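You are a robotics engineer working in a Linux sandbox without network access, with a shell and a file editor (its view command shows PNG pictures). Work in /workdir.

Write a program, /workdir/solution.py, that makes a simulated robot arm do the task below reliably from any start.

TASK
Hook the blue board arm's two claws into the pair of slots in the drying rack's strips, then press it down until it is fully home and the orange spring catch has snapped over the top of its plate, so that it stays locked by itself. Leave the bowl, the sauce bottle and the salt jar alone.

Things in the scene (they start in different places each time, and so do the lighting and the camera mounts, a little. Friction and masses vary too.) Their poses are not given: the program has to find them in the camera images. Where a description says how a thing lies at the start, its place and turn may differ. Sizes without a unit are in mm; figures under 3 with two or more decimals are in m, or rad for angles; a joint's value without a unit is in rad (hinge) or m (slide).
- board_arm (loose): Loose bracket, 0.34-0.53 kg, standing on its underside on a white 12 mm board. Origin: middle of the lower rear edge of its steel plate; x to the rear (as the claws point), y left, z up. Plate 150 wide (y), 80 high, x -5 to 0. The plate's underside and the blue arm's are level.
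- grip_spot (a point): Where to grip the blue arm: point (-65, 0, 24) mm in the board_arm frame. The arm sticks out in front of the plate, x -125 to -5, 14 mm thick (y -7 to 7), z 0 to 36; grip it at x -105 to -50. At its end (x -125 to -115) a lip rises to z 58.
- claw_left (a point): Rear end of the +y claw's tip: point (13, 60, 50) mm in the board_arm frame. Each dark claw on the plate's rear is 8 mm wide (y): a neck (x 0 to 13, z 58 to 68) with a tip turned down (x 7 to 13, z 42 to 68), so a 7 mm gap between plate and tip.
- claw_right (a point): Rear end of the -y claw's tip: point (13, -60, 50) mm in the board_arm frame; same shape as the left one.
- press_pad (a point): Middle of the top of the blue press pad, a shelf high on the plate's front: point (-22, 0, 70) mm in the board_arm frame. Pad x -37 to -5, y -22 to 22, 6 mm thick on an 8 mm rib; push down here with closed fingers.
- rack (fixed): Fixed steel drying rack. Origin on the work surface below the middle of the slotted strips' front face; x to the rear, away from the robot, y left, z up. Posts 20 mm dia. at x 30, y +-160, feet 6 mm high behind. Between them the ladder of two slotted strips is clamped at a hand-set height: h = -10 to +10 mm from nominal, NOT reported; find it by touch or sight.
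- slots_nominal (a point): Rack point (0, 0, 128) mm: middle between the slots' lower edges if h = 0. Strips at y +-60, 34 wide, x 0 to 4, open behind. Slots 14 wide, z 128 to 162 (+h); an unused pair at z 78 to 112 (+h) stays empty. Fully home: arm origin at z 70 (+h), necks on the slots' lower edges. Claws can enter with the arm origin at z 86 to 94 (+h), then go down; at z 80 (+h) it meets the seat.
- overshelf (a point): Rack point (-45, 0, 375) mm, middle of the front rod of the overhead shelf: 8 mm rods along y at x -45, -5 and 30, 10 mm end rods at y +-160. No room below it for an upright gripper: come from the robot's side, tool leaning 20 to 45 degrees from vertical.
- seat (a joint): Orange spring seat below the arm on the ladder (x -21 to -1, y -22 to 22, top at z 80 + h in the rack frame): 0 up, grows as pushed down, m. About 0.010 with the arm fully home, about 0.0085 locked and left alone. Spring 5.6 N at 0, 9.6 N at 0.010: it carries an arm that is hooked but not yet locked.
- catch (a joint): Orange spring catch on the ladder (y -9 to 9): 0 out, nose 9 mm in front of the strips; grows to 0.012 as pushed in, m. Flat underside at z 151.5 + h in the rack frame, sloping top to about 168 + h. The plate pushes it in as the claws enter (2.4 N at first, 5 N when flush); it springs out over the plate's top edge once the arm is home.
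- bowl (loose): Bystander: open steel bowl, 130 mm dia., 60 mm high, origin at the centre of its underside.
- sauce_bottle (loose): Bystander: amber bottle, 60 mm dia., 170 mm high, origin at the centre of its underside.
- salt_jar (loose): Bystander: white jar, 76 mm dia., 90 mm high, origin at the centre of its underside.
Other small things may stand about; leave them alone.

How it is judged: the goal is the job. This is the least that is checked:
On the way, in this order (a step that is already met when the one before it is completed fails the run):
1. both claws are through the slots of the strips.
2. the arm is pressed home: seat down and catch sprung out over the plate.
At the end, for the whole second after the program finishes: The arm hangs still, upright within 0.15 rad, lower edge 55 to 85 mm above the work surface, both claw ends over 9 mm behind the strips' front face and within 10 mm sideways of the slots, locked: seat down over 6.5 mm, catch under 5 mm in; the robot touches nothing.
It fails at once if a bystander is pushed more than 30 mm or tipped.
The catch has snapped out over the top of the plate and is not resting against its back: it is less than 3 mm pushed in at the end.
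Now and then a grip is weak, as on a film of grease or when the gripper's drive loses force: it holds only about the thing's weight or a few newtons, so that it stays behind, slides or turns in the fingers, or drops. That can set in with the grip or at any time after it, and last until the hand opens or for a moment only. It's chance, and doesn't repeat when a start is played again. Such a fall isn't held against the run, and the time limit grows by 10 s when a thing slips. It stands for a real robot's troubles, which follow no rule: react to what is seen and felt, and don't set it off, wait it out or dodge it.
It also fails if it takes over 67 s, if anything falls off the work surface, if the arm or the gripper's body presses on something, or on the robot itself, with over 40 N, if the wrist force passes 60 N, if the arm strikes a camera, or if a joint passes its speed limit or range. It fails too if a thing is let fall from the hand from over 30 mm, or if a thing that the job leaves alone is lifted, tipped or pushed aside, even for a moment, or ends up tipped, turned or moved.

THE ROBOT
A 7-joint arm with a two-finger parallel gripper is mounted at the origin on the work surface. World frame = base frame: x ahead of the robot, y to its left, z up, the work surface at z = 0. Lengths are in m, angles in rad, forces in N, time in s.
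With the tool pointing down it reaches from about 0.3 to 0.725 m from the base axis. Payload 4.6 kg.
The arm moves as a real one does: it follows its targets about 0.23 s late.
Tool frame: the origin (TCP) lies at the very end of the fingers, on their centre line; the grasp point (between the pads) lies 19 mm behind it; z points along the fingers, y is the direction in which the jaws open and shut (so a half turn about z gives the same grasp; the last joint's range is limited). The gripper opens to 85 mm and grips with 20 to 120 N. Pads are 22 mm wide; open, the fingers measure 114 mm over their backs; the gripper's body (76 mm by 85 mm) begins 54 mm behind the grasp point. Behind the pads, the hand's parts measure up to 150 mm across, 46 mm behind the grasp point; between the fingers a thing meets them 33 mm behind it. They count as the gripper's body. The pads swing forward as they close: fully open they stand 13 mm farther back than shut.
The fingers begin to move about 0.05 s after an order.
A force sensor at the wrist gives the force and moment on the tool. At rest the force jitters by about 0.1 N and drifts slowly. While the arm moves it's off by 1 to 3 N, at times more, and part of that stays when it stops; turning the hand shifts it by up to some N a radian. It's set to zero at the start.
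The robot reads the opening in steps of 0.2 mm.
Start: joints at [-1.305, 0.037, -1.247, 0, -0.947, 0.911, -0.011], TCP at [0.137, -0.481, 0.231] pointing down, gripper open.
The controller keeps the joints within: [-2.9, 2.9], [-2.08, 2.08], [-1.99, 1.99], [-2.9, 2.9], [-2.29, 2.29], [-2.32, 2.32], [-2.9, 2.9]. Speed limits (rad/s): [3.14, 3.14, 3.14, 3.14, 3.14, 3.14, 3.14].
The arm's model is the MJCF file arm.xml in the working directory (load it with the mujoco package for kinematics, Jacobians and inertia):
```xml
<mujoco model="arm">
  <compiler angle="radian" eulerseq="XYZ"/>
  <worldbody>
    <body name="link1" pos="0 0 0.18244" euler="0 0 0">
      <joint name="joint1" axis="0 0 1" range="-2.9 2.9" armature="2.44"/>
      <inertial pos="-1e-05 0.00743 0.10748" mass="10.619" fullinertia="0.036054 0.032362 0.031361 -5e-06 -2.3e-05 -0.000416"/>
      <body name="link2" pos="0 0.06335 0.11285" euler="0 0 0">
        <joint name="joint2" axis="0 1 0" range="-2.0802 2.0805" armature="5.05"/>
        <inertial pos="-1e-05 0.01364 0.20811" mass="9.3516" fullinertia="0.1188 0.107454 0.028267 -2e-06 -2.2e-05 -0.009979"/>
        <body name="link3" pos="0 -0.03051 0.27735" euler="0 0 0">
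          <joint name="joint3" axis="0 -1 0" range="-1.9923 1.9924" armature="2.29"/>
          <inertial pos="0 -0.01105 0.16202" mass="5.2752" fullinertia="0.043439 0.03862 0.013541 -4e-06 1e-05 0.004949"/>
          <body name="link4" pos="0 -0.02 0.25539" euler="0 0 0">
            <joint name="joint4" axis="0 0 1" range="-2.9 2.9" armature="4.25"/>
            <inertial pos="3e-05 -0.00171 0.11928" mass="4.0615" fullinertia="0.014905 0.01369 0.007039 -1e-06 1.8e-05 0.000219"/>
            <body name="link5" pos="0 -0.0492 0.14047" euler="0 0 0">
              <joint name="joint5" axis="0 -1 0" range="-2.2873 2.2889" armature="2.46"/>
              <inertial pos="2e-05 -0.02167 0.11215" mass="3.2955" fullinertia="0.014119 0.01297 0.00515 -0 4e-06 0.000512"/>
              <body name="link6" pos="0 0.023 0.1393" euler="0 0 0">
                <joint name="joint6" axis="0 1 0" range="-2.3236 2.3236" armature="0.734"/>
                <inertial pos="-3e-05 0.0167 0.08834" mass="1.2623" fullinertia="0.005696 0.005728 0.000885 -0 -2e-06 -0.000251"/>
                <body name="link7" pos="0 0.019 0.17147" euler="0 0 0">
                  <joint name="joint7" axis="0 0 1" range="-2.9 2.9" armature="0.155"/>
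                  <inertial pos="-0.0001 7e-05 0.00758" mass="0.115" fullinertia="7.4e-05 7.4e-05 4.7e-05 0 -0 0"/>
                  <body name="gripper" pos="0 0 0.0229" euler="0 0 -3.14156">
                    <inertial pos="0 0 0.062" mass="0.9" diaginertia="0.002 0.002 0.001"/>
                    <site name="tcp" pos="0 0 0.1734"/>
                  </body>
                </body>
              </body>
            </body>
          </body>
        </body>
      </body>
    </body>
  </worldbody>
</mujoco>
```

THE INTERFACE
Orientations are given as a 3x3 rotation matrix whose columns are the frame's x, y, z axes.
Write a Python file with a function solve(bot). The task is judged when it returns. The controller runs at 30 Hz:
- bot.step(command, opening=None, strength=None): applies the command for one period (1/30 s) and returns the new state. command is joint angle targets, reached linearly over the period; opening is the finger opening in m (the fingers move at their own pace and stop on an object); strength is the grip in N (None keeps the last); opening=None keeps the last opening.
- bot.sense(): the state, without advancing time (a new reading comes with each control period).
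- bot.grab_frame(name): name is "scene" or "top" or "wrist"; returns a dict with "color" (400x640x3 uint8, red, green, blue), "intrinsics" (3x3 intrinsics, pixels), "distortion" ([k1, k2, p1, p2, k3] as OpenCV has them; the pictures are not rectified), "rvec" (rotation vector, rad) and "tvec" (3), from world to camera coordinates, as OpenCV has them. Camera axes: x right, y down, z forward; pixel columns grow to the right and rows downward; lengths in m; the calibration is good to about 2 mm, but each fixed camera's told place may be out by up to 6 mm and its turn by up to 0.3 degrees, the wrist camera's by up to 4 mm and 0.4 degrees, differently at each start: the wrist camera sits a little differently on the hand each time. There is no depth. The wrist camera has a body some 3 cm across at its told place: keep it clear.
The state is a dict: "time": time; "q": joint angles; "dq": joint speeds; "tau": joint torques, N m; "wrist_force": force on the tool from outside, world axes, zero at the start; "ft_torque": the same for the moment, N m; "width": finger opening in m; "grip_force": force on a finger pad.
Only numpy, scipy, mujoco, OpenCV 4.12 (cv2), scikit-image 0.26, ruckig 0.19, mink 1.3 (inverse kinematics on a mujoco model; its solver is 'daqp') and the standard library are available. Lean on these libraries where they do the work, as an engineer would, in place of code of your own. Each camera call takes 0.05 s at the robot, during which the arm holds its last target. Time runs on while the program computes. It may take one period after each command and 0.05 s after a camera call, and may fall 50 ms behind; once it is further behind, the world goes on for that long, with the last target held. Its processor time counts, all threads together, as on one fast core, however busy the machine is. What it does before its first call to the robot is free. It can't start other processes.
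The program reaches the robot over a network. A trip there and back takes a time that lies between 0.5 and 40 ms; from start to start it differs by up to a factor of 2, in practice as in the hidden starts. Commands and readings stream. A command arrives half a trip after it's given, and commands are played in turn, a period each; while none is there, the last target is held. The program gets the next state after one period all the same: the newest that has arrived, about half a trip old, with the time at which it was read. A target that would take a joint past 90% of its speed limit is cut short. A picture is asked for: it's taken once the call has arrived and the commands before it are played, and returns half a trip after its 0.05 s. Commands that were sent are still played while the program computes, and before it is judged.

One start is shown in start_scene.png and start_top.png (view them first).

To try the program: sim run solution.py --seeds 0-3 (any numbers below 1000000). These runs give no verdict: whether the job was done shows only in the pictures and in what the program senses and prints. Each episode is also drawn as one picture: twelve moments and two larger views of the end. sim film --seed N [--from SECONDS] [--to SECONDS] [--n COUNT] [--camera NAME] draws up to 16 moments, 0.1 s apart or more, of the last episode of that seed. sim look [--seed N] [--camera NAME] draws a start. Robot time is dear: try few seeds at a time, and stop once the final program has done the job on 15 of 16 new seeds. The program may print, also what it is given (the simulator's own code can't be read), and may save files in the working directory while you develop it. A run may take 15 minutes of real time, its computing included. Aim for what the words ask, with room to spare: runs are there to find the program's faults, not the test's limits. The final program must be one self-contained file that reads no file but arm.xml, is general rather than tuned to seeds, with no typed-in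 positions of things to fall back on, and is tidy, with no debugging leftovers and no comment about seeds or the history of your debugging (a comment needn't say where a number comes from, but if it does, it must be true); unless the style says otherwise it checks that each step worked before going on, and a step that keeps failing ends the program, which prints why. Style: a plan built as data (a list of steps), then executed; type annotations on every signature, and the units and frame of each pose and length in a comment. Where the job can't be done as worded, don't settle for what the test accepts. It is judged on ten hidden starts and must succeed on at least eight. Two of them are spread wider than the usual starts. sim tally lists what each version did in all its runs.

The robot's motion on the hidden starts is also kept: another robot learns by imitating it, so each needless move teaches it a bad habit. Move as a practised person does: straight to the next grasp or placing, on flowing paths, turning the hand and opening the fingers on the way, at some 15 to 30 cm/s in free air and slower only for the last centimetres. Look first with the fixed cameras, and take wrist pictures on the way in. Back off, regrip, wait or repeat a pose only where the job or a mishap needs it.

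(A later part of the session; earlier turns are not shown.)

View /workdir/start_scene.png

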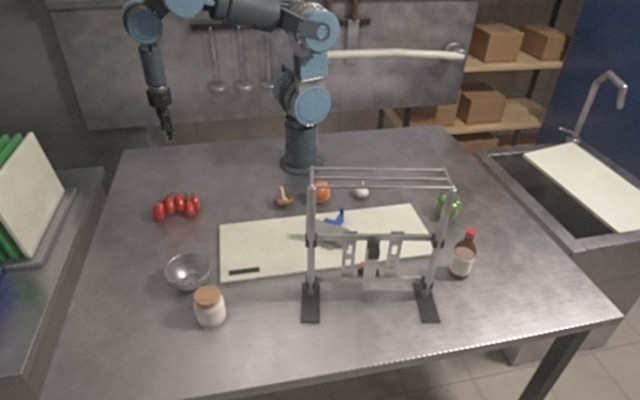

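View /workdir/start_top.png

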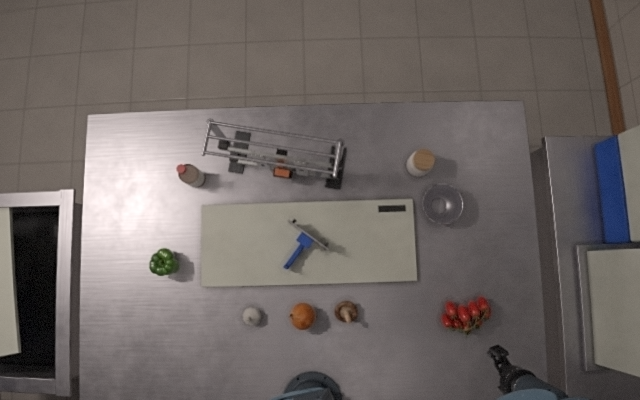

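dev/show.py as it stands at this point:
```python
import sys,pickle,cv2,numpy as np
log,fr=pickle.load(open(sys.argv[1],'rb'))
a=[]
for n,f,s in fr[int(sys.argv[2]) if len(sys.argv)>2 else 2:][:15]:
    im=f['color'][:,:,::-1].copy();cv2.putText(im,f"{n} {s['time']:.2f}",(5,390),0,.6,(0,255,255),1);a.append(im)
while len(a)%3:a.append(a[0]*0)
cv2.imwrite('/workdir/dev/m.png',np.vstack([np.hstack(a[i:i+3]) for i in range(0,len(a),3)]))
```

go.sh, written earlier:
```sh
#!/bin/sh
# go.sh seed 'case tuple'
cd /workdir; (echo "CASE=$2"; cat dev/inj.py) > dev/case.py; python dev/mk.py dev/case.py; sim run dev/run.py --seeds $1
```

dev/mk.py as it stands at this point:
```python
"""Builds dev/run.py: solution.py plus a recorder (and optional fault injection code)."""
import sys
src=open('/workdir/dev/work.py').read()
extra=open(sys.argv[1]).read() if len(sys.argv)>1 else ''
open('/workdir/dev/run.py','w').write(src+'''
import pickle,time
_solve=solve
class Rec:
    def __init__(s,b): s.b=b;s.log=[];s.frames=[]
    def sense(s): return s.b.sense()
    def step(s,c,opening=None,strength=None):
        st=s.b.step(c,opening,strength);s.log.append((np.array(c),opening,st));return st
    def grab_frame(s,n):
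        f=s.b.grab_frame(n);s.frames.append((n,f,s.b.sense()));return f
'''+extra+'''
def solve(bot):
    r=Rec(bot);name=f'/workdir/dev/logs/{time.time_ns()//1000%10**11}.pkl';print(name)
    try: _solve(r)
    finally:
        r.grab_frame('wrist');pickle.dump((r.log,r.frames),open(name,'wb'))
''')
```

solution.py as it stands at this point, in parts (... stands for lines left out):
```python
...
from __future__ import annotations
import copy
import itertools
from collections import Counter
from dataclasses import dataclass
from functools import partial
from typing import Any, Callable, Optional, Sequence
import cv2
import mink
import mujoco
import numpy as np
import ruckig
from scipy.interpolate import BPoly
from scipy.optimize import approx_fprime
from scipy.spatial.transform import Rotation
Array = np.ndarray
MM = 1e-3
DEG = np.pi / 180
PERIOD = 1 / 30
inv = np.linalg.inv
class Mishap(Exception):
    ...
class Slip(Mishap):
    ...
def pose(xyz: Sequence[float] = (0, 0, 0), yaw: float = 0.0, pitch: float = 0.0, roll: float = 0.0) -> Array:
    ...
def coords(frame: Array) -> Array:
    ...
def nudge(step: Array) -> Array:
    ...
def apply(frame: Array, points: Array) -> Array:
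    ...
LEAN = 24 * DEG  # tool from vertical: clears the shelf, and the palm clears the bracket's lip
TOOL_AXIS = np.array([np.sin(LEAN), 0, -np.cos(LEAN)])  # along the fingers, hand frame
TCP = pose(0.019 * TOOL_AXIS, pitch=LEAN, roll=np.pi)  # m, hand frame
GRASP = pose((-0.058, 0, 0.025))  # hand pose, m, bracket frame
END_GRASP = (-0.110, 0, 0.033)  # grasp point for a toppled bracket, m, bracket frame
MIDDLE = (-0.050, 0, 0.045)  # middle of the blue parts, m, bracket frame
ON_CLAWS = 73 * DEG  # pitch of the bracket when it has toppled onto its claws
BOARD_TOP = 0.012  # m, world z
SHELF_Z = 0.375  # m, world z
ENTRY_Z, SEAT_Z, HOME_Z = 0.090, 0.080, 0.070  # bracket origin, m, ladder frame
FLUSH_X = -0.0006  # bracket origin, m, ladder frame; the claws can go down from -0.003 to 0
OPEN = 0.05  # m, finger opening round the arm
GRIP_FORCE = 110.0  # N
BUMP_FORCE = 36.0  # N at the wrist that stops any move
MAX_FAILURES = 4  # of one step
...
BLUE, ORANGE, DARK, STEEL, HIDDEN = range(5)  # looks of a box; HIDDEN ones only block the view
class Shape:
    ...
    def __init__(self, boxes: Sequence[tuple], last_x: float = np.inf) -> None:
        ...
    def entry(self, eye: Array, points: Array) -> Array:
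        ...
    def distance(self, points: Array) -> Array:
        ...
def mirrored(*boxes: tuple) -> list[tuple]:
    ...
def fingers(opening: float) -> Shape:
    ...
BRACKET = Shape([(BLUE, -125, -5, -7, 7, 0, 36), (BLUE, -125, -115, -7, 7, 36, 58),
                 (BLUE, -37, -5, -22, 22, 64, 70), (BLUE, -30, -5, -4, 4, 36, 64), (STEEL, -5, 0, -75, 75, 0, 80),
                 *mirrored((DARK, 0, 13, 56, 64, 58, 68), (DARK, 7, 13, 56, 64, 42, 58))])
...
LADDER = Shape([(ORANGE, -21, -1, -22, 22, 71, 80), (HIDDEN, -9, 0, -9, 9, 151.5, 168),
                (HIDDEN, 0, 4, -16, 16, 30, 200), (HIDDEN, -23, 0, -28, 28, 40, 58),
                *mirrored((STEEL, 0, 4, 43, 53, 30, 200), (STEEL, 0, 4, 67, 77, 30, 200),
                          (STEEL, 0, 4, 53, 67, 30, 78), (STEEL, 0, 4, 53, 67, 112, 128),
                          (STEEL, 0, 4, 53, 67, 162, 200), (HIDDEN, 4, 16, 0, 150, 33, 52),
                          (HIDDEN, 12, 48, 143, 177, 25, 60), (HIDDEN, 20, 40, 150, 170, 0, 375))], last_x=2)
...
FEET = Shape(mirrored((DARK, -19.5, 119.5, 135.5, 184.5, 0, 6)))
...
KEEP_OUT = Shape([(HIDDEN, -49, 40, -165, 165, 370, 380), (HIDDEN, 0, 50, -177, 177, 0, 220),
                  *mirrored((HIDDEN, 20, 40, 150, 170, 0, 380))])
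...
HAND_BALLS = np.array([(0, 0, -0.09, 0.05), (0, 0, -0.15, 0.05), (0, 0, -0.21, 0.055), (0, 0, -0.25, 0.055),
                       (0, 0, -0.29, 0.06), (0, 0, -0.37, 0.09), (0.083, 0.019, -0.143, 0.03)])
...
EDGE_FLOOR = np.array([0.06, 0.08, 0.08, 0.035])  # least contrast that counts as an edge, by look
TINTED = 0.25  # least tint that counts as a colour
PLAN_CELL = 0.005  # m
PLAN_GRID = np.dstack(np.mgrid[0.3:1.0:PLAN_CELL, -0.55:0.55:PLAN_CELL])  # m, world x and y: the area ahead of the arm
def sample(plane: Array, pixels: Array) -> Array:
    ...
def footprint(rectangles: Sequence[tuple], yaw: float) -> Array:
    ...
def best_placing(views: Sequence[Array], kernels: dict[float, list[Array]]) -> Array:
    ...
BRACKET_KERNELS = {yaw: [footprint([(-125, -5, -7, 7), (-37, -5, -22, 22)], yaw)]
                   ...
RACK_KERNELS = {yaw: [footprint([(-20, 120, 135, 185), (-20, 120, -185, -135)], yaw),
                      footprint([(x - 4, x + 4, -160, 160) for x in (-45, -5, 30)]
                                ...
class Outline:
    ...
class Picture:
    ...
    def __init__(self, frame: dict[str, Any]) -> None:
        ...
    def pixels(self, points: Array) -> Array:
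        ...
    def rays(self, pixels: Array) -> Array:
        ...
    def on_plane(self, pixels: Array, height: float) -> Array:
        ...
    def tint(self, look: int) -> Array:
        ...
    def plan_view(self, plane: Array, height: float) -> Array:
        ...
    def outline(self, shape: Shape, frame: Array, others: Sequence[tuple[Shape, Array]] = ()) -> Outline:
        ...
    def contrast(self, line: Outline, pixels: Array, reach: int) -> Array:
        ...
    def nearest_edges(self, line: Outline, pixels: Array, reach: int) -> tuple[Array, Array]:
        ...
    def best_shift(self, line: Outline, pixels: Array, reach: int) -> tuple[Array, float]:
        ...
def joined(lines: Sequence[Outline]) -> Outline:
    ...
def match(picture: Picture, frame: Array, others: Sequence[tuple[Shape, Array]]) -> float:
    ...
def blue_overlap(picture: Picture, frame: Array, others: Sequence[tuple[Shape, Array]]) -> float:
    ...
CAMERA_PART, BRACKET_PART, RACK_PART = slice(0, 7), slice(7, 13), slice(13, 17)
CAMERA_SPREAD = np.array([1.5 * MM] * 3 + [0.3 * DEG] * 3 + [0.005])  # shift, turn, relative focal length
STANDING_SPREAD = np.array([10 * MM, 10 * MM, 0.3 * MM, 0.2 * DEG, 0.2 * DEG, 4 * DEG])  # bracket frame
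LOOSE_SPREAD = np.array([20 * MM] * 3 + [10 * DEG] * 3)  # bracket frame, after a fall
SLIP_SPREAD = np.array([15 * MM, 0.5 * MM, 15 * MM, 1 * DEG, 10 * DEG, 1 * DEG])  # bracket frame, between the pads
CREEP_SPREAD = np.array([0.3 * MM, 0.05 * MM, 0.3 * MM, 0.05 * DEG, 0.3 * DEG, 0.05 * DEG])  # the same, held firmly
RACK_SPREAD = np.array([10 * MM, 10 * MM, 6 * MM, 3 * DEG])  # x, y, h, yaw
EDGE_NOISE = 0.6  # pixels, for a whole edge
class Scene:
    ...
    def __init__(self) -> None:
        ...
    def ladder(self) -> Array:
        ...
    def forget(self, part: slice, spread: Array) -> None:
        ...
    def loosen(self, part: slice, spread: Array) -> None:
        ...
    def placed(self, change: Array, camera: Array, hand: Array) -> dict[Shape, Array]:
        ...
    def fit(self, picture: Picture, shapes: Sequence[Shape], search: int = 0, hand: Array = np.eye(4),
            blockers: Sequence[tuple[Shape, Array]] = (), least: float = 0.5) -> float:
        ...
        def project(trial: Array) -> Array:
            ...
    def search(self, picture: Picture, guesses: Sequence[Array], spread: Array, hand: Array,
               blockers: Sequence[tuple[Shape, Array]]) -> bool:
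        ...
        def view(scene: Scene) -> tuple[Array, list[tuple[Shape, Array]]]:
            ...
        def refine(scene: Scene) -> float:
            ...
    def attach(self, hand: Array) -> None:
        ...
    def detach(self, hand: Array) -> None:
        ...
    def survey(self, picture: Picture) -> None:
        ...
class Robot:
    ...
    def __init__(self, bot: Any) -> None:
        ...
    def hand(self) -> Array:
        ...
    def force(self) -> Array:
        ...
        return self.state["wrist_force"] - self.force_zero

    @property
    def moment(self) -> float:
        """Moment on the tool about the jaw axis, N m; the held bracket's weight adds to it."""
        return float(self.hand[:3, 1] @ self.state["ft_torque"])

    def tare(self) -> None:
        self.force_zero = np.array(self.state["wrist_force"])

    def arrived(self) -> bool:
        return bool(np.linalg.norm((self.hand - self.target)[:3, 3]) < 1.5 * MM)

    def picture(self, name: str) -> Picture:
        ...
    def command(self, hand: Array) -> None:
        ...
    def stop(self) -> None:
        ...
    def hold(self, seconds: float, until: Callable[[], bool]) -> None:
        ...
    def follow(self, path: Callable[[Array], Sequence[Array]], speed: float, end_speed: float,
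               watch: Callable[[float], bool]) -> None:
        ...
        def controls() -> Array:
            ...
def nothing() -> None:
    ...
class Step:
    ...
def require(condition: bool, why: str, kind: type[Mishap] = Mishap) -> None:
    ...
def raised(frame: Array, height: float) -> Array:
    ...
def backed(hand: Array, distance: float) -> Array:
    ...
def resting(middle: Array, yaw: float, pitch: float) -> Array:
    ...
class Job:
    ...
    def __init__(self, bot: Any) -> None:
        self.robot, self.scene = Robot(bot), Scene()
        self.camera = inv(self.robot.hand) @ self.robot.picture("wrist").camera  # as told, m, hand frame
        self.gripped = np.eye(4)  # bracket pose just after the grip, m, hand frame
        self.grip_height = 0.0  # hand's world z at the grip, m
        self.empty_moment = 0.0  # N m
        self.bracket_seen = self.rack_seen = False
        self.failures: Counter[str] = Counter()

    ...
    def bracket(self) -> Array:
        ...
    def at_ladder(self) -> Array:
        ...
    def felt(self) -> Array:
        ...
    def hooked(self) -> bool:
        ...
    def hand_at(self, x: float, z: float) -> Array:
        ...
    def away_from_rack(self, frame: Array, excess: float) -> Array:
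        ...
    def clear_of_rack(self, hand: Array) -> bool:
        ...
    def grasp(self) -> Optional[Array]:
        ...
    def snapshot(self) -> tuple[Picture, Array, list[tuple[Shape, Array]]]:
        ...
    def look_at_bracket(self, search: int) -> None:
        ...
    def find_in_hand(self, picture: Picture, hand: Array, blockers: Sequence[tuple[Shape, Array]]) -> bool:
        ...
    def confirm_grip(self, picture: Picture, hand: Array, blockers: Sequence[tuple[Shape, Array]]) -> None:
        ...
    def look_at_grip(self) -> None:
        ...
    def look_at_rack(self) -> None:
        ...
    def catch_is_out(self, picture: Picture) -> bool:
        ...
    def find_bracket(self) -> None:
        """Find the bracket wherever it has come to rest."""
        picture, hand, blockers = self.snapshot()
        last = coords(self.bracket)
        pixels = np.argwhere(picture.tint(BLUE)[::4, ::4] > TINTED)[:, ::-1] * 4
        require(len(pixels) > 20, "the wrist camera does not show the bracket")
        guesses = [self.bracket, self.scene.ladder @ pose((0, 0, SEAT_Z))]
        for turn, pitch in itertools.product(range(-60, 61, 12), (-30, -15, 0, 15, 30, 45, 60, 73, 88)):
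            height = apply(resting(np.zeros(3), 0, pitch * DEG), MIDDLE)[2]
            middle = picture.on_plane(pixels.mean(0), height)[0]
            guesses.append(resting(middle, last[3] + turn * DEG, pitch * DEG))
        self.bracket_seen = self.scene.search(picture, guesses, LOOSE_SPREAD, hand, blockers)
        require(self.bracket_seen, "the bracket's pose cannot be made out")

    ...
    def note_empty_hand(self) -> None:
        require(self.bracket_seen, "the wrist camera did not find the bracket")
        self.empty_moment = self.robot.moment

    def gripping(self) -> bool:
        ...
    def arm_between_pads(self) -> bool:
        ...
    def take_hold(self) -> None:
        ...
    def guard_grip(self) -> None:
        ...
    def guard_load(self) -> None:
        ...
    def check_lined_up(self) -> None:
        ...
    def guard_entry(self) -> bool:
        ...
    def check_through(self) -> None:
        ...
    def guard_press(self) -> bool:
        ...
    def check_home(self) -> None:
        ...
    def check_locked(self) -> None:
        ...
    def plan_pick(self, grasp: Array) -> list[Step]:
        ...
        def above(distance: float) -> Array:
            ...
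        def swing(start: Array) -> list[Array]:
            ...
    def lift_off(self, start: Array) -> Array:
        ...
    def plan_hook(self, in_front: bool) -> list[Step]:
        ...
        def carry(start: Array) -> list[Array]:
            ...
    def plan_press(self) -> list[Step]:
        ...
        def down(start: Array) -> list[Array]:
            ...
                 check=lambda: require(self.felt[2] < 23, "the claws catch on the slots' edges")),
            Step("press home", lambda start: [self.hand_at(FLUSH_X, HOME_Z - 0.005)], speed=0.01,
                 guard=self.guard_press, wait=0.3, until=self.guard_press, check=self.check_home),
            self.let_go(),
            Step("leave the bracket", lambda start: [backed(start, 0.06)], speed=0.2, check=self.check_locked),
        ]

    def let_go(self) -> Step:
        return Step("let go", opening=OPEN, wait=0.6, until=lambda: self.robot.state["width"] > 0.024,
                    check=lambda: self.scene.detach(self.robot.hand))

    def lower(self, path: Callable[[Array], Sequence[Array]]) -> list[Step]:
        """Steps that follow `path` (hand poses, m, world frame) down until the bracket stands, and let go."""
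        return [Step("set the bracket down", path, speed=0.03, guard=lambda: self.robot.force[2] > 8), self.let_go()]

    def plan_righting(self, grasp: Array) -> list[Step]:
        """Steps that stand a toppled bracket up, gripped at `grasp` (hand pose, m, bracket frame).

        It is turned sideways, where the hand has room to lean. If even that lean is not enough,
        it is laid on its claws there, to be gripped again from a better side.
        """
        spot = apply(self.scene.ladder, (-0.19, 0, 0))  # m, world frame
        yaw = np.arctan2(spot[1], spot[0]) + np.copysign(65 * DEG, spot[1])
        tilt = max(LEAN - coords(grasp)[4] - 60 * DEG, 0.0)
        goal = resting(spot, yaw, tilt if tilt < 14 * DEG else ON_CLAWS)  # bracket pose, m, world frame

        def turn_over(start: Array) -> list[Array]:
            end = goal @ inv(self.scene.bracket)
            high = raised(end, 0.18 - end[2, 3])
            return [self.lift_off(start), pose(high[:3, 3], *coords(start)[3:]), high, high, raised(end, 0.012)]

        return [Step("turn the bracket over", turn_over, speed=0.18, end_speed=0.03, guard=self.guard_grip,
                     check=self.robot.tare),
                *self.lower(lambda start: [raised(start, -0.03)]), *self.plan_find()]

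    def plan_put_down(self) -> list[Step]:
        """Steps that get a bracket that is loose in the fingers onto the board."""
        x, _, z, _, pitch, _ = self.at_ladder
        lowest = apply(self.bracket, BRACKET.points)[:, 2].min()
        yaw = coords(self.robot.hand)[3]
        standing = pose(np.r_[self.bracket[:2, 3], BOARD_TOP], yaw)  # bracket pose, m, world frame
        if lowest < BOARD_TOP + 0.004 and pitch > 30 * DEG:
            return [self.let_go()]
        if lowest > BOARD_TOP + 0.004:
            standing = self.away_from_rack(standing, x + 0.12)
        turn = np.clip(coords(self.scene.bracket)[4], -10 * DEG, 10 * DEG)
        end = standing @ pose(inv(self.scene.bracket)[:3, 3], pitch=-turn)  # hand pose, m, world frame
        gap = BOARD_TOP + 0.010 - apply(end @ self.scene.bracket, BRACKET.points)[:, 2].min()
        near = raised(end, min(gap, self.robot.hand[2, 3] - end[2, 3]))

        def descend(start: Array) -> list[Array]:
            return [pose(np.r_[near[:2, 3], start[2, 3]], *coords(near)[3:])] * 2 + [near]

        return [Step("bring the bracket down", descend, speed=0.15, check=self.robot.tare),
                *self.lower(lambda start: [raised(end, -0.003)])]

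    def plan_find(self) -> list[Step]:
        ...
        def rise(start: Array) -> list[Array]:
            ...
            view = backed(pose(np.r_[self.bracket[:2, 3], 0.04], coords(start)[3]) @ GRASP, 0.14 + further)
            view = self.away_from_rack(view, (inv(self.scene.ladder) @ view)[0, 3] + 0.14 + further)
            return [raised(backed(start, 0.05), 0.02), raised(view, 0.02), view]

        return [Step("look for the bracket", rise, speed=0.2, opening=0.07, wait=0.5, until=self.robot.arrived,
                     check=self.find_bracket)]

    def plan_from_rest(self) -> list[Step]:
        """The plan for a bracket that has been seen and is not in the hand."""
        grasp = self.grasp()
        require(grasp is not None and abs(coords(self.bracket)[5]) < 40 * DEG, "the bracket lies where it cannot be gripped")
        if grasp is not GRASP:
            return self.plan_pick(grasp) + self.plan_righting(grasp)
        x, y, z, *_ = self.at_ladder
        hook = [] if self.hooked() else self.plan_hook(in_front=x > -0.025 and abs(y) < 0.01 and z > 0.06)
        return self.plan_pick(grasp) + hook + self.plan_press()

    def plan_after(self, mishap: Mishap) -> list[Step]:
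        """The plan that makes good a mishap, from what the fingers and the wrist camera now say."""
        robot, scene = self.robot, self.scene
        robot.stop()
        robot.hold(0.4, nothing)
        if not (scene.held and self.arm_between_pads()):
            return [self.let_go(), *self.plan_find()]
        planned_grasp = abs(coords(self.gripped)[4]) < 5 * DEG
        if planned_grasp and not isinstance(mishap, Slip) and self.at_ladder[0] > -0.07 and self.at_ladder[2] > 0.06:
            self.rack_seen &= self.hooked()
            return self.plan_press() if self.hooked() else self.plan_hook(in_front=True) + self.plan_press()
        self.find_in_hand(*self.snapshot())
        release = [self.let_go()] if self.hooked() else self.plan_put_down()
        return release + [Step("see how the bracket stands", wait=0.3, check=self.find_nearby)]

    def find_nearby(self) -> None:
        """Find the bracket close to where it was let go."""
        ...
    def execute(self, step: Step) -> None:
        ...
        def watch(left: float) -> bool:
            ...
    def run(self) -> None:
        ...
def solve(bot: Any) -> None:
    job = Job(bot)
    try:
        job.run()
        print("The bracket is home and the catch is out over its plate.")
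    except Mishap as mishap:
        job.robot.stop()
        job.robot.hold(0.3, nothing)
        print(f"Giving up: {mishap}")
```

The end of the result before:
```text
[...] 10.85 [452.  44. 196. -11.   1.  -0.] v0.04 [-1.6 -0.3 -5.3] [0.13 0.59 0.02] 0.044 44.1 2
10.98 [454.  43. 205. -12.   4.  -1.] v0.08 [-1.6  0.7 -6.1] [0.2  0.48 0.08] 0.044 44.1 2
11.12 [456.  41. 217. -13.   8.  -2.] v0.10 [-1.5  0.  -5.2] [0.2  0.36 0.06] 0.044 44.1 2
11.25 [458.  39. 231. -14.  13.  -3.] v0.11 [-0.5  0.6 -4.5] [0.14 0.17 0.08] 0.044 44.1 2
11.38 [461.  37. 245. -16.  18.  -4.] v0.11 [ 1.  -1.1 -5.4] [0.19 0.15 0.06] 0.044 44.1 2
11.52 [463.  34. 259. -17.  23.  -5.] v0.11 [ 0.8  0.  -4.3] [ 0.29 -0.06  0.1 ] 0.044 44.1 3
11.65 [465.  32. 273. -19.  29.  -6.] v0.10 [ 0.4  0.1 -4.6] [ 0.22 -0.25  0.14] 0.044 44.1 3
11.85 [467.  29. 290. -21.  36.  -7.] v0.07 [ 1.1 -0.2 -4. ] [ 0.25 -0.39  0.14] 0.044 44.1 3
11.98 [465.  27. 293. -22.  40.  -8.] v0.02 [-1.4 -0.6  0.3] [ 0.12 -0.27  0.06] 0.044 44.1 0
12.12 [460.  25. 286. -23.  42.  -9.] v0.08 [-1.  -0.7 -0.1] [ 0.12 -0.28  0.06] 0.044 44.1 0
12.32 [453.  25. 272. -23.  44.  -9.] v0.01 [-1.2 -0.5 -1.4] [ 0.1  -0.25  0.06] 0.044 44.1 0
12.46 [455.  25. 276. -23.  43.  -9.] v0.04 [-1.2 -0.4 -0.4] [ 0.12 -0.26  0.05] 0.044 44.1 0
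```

```bash
cd /workdir; python - <<'E'
s=open('dev/work.py').read()
def rep(a,b,n=1):
    global s
    assert s.count(a)>=1,a
    s=s.replace(a,b)
rep("        self.empty_moment = 0.0  # N m\n","        self.moment_error: Optional[float] = None  # N m that the empty hand reads, over the sine of its lean\n")
rep("        self.empty_moment = self.robot.moment\n","        if self.moment_error is None:\n            self.moment_error = self.robot.moment / np.sin(self.robot.lean)\n")
rep('''        return self.robot.moment - self.empty_moment > 0.15
''','''        """Whether the bracket's weight is on the hand."""
        return self.moment_error is not None and self.robot.moment - self.moment_error * np.sin(self.robot.lean) > 0.15

    def check_free(self) -> None:
        require(not self.loaded(), "the bracket has snagged on a finger")
''')
rep('''    def tare(self)''','''    @property
    def lean(self) -> float:
        """Angle of the tool from vertical, rad; positive with the fingertips ahead."""
        return LEAN - coords(self.hand)[4]

    def tare(self)''')
a=s.index("    def let_go(self)");b=s.index("    def plan_righting(")
s=s[:a]+'''    def let_go(self, opening: float = OPEN) -> Step:
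        """The step that opens the fingers to `opening` (m)."""
        return Step("let go", opening=opening, wait=0.8, until=lambda: self.robot.state["width"] > 0.6 * opening,
                    check=self.check_released)

    def set_down(self, floor: float) -> Step:
        """The step that lowers the hand until the bracket rests, at most to world z = `floor` (m)."""
        def sink(start: Array) -> list[Array]:
            return [raised(start, min(floor - start[2, 3], -MM))]

        return Step("set the bracket down", sink, speed=0.012, guard=lambda: self.robot.force[2] > 7, force_limit=25)

'''+s[b:]
rep('''    def fingers_open(self) -> bool:
        return self.robot.state["width"] > 0.024

''','')
rep('''require(self.fingers_open(), "the''','''require(self.robot.state["width"] > 0.02, "the''')
rep('''                *self.lower(lambda start: [raised(start, -0.03)]), *self.plan_find()]''','''                self.set_down((goal @ grasp)[2, 3] - 0.018), self.let_go(WIDE), *self.plan_find()]''')
a=s.index("    def plan_put_down(");b=s.index("    def plan_from_rest(")
s=s[:a]+'''    def plan_shed(self) -> list[Step]:
        """Steps that free the hand of a bracket that hangs in it anyhow, and find it again."""
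        steps = [self.set_down(BOARD_TOP + 0.025), self.let_go(WIDE)]
        if not self.scene.held:
            steps.append(Step("slide out from under the lip", lambda start: [start @ pose((0.02, 0, 0))], speed=0.03,
                              guard=lambda: np.linalg.norm(self.robot.force) > 10, force_limit=25))
        return steps + self.plan_find()

    def plan_put_down(self) -> list[Step]:
        """Steps that get a bracket that has shifted in the fingers onto the board."""
        x, _, _, _, pitch, _ = self.at_ladder
        aloft = apply(self.bracket, BRACKET.points)[:, 2].min() > BOARD_TOP + 0.006
        if pitch > 30 * DEG and not aloft:
            return self.plan_shed()
        standing = pose(np.r_[self.bracket[:2, 3], BOARD_TOP], coords(self.robot.hand)[3])  # bracket, m, world frame
        standing = self.away_from_rack(standing, (x + 0.12) * aloft)
        turn = np.clip(coords(self.scene.bracket)[4], -10 * DEG, 10 * DEG)
        end = standing @ pose(inv(self.scene.bracket)[:3, 3], pitch=-turn)  # hand, m, world frame
        gap = BOARD_TOP + 0.006 - apply(end @ self.scene.bracket, BRACKET.points)[:, 2].min()
        near = raised(end, gap if aloft else self.robot.hand[2, 3] - end[2, 3])

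        def descend(start: Array) -> list[Array]:
            return [raised(near, max(start[2, 3] - near[2, 3], 0.0))] * 2 + [near]

        steps = [Step("bring the bracket down", descend, speed=0.12, guard=lambda: self.robot.force[2] > 9,
                      force_limit=20, wait=0.3, until=self.robot.arrived, check=self.robot.tare)]
        if pitch > 30 * DEG:
            return steps + self.plan_shed()
        return steps + [self.set_down(end[2, 3] - 0.003), self.let_go(), self.see_nearby()]

    def plan_find(self) -> list[Step]:
        """Steps that take the open hand up to where the wrist camera finds the bracket."""
        def rise(start: Array) -> list[Array]:
            further = 0.03 * self.failures["look for the bracket"]
            view = backed(pose(np.r_[self.bracket[:2, 3], 0.05], coords(start)[3]) @ GRASP, 0.14 + further)
            view = self.away_from_rack(view, (inv(self.scene.ladder) @ view)[0, 3] + 0.14 + further)
            return [raised(backed(start, 0.04), 0.03), raised(view, 0.01), view]

        return [Step("look for the bracket", rise, speed=0.18, opening=WIDE, force_limit=25,
                     looks=[(mark, self.check_free) for mark in (0.045, 0.07, -MM)],
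                     wait=0.5, until=self.robot.arrived, check=self.find_bracket)]

'''+s[b:]
a=s.index("        robot.stop()\n        robot.hold(0.4, nothing)");b=s.index("    def see_nearby(")
s=s[:a]+'''        robot.stop()
        robot.hold(0.4, nothing)
        robot.tare()
        if not (scene.held and self.arm_between_pads()):
            return self.plan_shed() if self.loaded() else [self.let_go(WIDE), *self.plan_find()]
        x, _, z, *_ = self.at_ladder
        if not isinstance(mishap, Slip) and abs(coords(self.gripped)[4]) < 5 * DEG and x > -0.07 and z > 0.06:
            self.rack_sightings = 0
            return ([] if self.hooked() else self.plan_hook(in_front=True)) + self.plan_press()
        if not self.find_in_hand(*self.snapshot()):
            return self.plan_shed()
        return [self.let_go(), self.see_nearby()] if self.hooked() else self.plan_put_down()

'''+s[b:]
rep("OPEN = 0.044  # m, finger opening round the arm","OPEN, WIDE = 0.044, 0.085  # m, finger openings: round the arm, and clear of a fallen bracket")
open('dev/work.py','w').write(s)
E
grep -n "robot.tare\|self.felt" dev/work.py
```

```text
791:        self.robot.tare()
828:        self.robot.tare()
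832:        return self.felt[0] < -11
836:        print("  through", (self.at_ladder[:3] * 1e3).round(1), self.felt.round(1))  #DBG
841:        return self.felt[2] > (16 if self.at_ladder[2] < HOME_Z + 0.7 * MM else 23)
845:        print("  home", (self.at_ladder[:3] * 1e3).round(1), self.felt.round(1))  #DBG
854:        self.robot.tare()
925:                 check=lambda: require(self.felt[2] < 23, "the claws catch on the slots' edges")),
961:                     wait=0.3, until=self.robot.arrived, check=self.robot.tare),
989:                      force_limit=20, wait=0.3, until=self.robot.arrived, check=self.robot.tare)]
1021:        robot.tare()
```

```bash
cd /workdir; python - <<'E'
s=open('dev/work.py').read()
def rep(a,b,n=1):
    global s
    assert s.count(a)>=1,a
    s=s.replace(a,b)
rep('''        robot.tare()
        if not (scene.held and self.arm_between_pads()):
            return self.plan_shed() if self.loaded() else [self.let_go(WIDE), *self.plan_find()]
        x, _, z, *_ = self.at_ladder
        if not isinstance(mishap, Slip) and abs(coords(self.gripped)[4]) < 5 * DEG and x > -0.07 and z > 0.06:
            self.rack_sightings = 0
            return ([] if self.hooked() else self.plan_hook(in_front=True)) + self.plan_press()
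''','''        pinched, slipped = scene.held and self.arm_between_pads(), isinstance(mishap, Slip)
        x, _, z, *_ = self.at_ladder
        if pinched and not slipped and abs(coords(self.gripped)[4]) < 5 * DEG and x > -0.07 and z > 0.06:
            self.rack_sightings = 0
            return ([] if self.hooked() else self.plan_hook(in_front=True)) + self.plan_press()
        robot.tare()
        if not pinched:
            return self.plan_shed() if slipped and self.loaded() else [self.let_go(WIDE), *self.plan_find()]
''')
rep('"the bracket has snagged on a finger")','"the bracket has snagged on a finger", Slip)')
rep('''        last = coords(self.bracket)
''','''        self.robot.tare()
        last = coords(self.bracket)
''')
open('dev/work.py','w').write(s)
E
dev/go.sh 15 '[("line up with the slots",0.4,0.01392,9),("line up with the slots",0.75,0.01392,9)]';  f=$(ls -t dev/logs/*|head -1); python dev/show.py $f 8; wc -l dev/work.py
```

View /workdir/dev/m.png

```text
seed 15: ran (50.62 s, 4.63 s of it while the program computed)
  peaks (forces smoothed over 0.04 s; joint_speed as a share of its limit): {'wrist_N': 30.31, 'joint_speed': 0.58}
  printed:
    /workdir/dev/logs/17213001919.pkl
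    survey 0.94 [ 0.581  0.073  0.012 -0.082 -0.    -0.   ] [ 0.705  0.006  0.    -0.178]
    0.13 reach over the bracket
      bracket 0.64 [583.3  79.   12.   -4.6   0.   -0. ]
    3.51 come down round the arm
      bracket 0.62 [584.5  72.1  12.   -5.2  -0.   -0.1]
    4.62 grip the arm
      hold 0.88 [-57.2  -0.3  24.3   0.2   0.    0.1]
    4.98 carry to the rack
      grip 0.99 0.66.09 line up with the slots
      grip 0.92 0.5  rack 0.68 [706.2   3.1   6.2 -11.1] [-72.8   1.6  87.2]
      grip 0.9 0.6  rack 0.76 [705.8   3.4   6.4 -11. ] [-53.2   0.5  87.7]
    INJECT ('line up with the slots', 0.4, 0.01392, 9) 6.57 [-53.   0.  88.]
    6.8 s, line up with the slots: the bracket's weight has left the hand
      search [0.81 0.81 0.81] [ -12.9   -1.4 -106.4   -2.7   71.7   -1. ]
    7.3 set the bracket down
    10.06 let go
    10.39 look for the bracket
      search [0.82 0.45 0.81] [611.2  17.9   9.3 -13.3  89.7  -0.4]
    12.13 reach over the bracket
      bracket 0.7 [611.8  18.    9.8 -13.   89.4  -0.5]
    13.98 come down round the arm
      bracket 0.48 [611.7  18.3  10.7 -12.8  89.6  -0.4]
    15.06 grip the arm
      hold 0.67 [-109.8   -0.1   34.3    0.   -75.6    0. ]
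    15.43 turn the bracket over
    18.23 set the bracket down
    19.16 let go
    19.52 look for the bracket
      search [0.64 0.65 0.4  0.45 0.67 0.45 0.64 0.45 0.37 0.46 0.27 0.37 0.39 0.46 0.45 0.45 0.7  0.22 0.32 0.35] [501.2  18.   10.2  71.3  72.8   4.6]
    21.13 reach over the bracket
      bracket 0.59 [508.9  13.4  13.3  69.7  73.    0.9]
    24.73 come down round the arm
      bracket 0.63 [509.2  12.6  13.   69.6  73.    0.7]
    25.83 grip the arm
      hold 0.7 [-111.     0.7   34.5   -0.   -28.8   -0.2]
    26.2 turn the bracket over
    28.93 set the bracket down
    29.67 let go
    30.03 look for the bracket
      search [0.82 0.82 0.82] [537.9  86.5  14.4  69.    0.    0.3]
    31.84 reach over the bracket
      bracket 0.82 [538.   86.6  13.4  69.    0.1   0.2]
    33.32 come down round the arm
      bracket 0.74 [537.8  87.   13.2  69.1   0.    0.1]
    34.39 grip the arm
      hold 0.94 [-57.9  -0.3  24.6  -0.1   0.2   0.2]
    34.76 carry to the rack
      grip 0.96 0.136.73 line up with the slots
      grip 0.93 0.2  rack 0.66 [704.8   4.2   6.4 -10.7] [-74.7   0.8  92.6]
      grip 0.89 0.3  rack 0.75 [704.8   4.2   6.2 -10.7] [-54.6  -0.2  92. ]
      grip 0.93 0.4  rack 0.81 [704.7   4.3   6.2 -10.7] [-38.6  -0.2  90.4]
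    INJECT ('line up with the slots', 0.75, 0.01392, 9) 37.54 [-39.  -0.  90.]
    37.8 s, line up with the slots: the bracket's weight has left the hand
    38.21 let go
    38.64 look for the bracket
      search [0.84 0.84 0.84] [667.8  41.7  -1.5 -18.8  15.    0.6]
    39.98 reach over the bracket
      bracket 0.8 [668.3  41.4  -1.8 -18.9  14.7   0.2]
    41.72 come down round the arm
      bracket 0.79 [668.5  41.1  -1.5 -18.9  14.4   0.1]
    42.79 grip the arm
      hold 0.91 [-57.7  -0.3  24.4   0.    0.7   0.1]
    43.16 carry to the rack
      grip 0.93 0.244.23 line up with the slots
      grip 0.93 0.4  rack 0.79 [705.1   4.2   6.1 -10.8] [-72.3   2.   89.6]
      grip 0.92 0.4  rack 0.79 [705.    4.2   6.  -10.7] [-54.8  -0.   91.9]
      grip 0.92 0.3  rack 0.8 [705.    4.2   6.  -10.7] [-38.2  -0.   90.4]
    45.27 put the claws through
      grip 0.9 0.4  through [-1.6 -0.  89.6] [-4.7  0.7 -0.9]
    46.54 lower onto the seat
    47.38 press home
      home [-0.4  0.6 68.6] [-23.6   0.3  22.4]
      catch [[0.49 0.49 0.48 0.52 0.52 0.53]]
    48.18 let go
    48.38 leave the bracket
      locked True [-0.8  0.4 70.8  0.  -0.2  0. ]
      catch [[0.44 0.42 0.43 0.48 0.46 0.49]]
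    The bracket is home and the catch is out over its plate.
seed 15 drawn, picture: /workdir/pics/film_19_15.png
1 run
1095 dev/work.py
```

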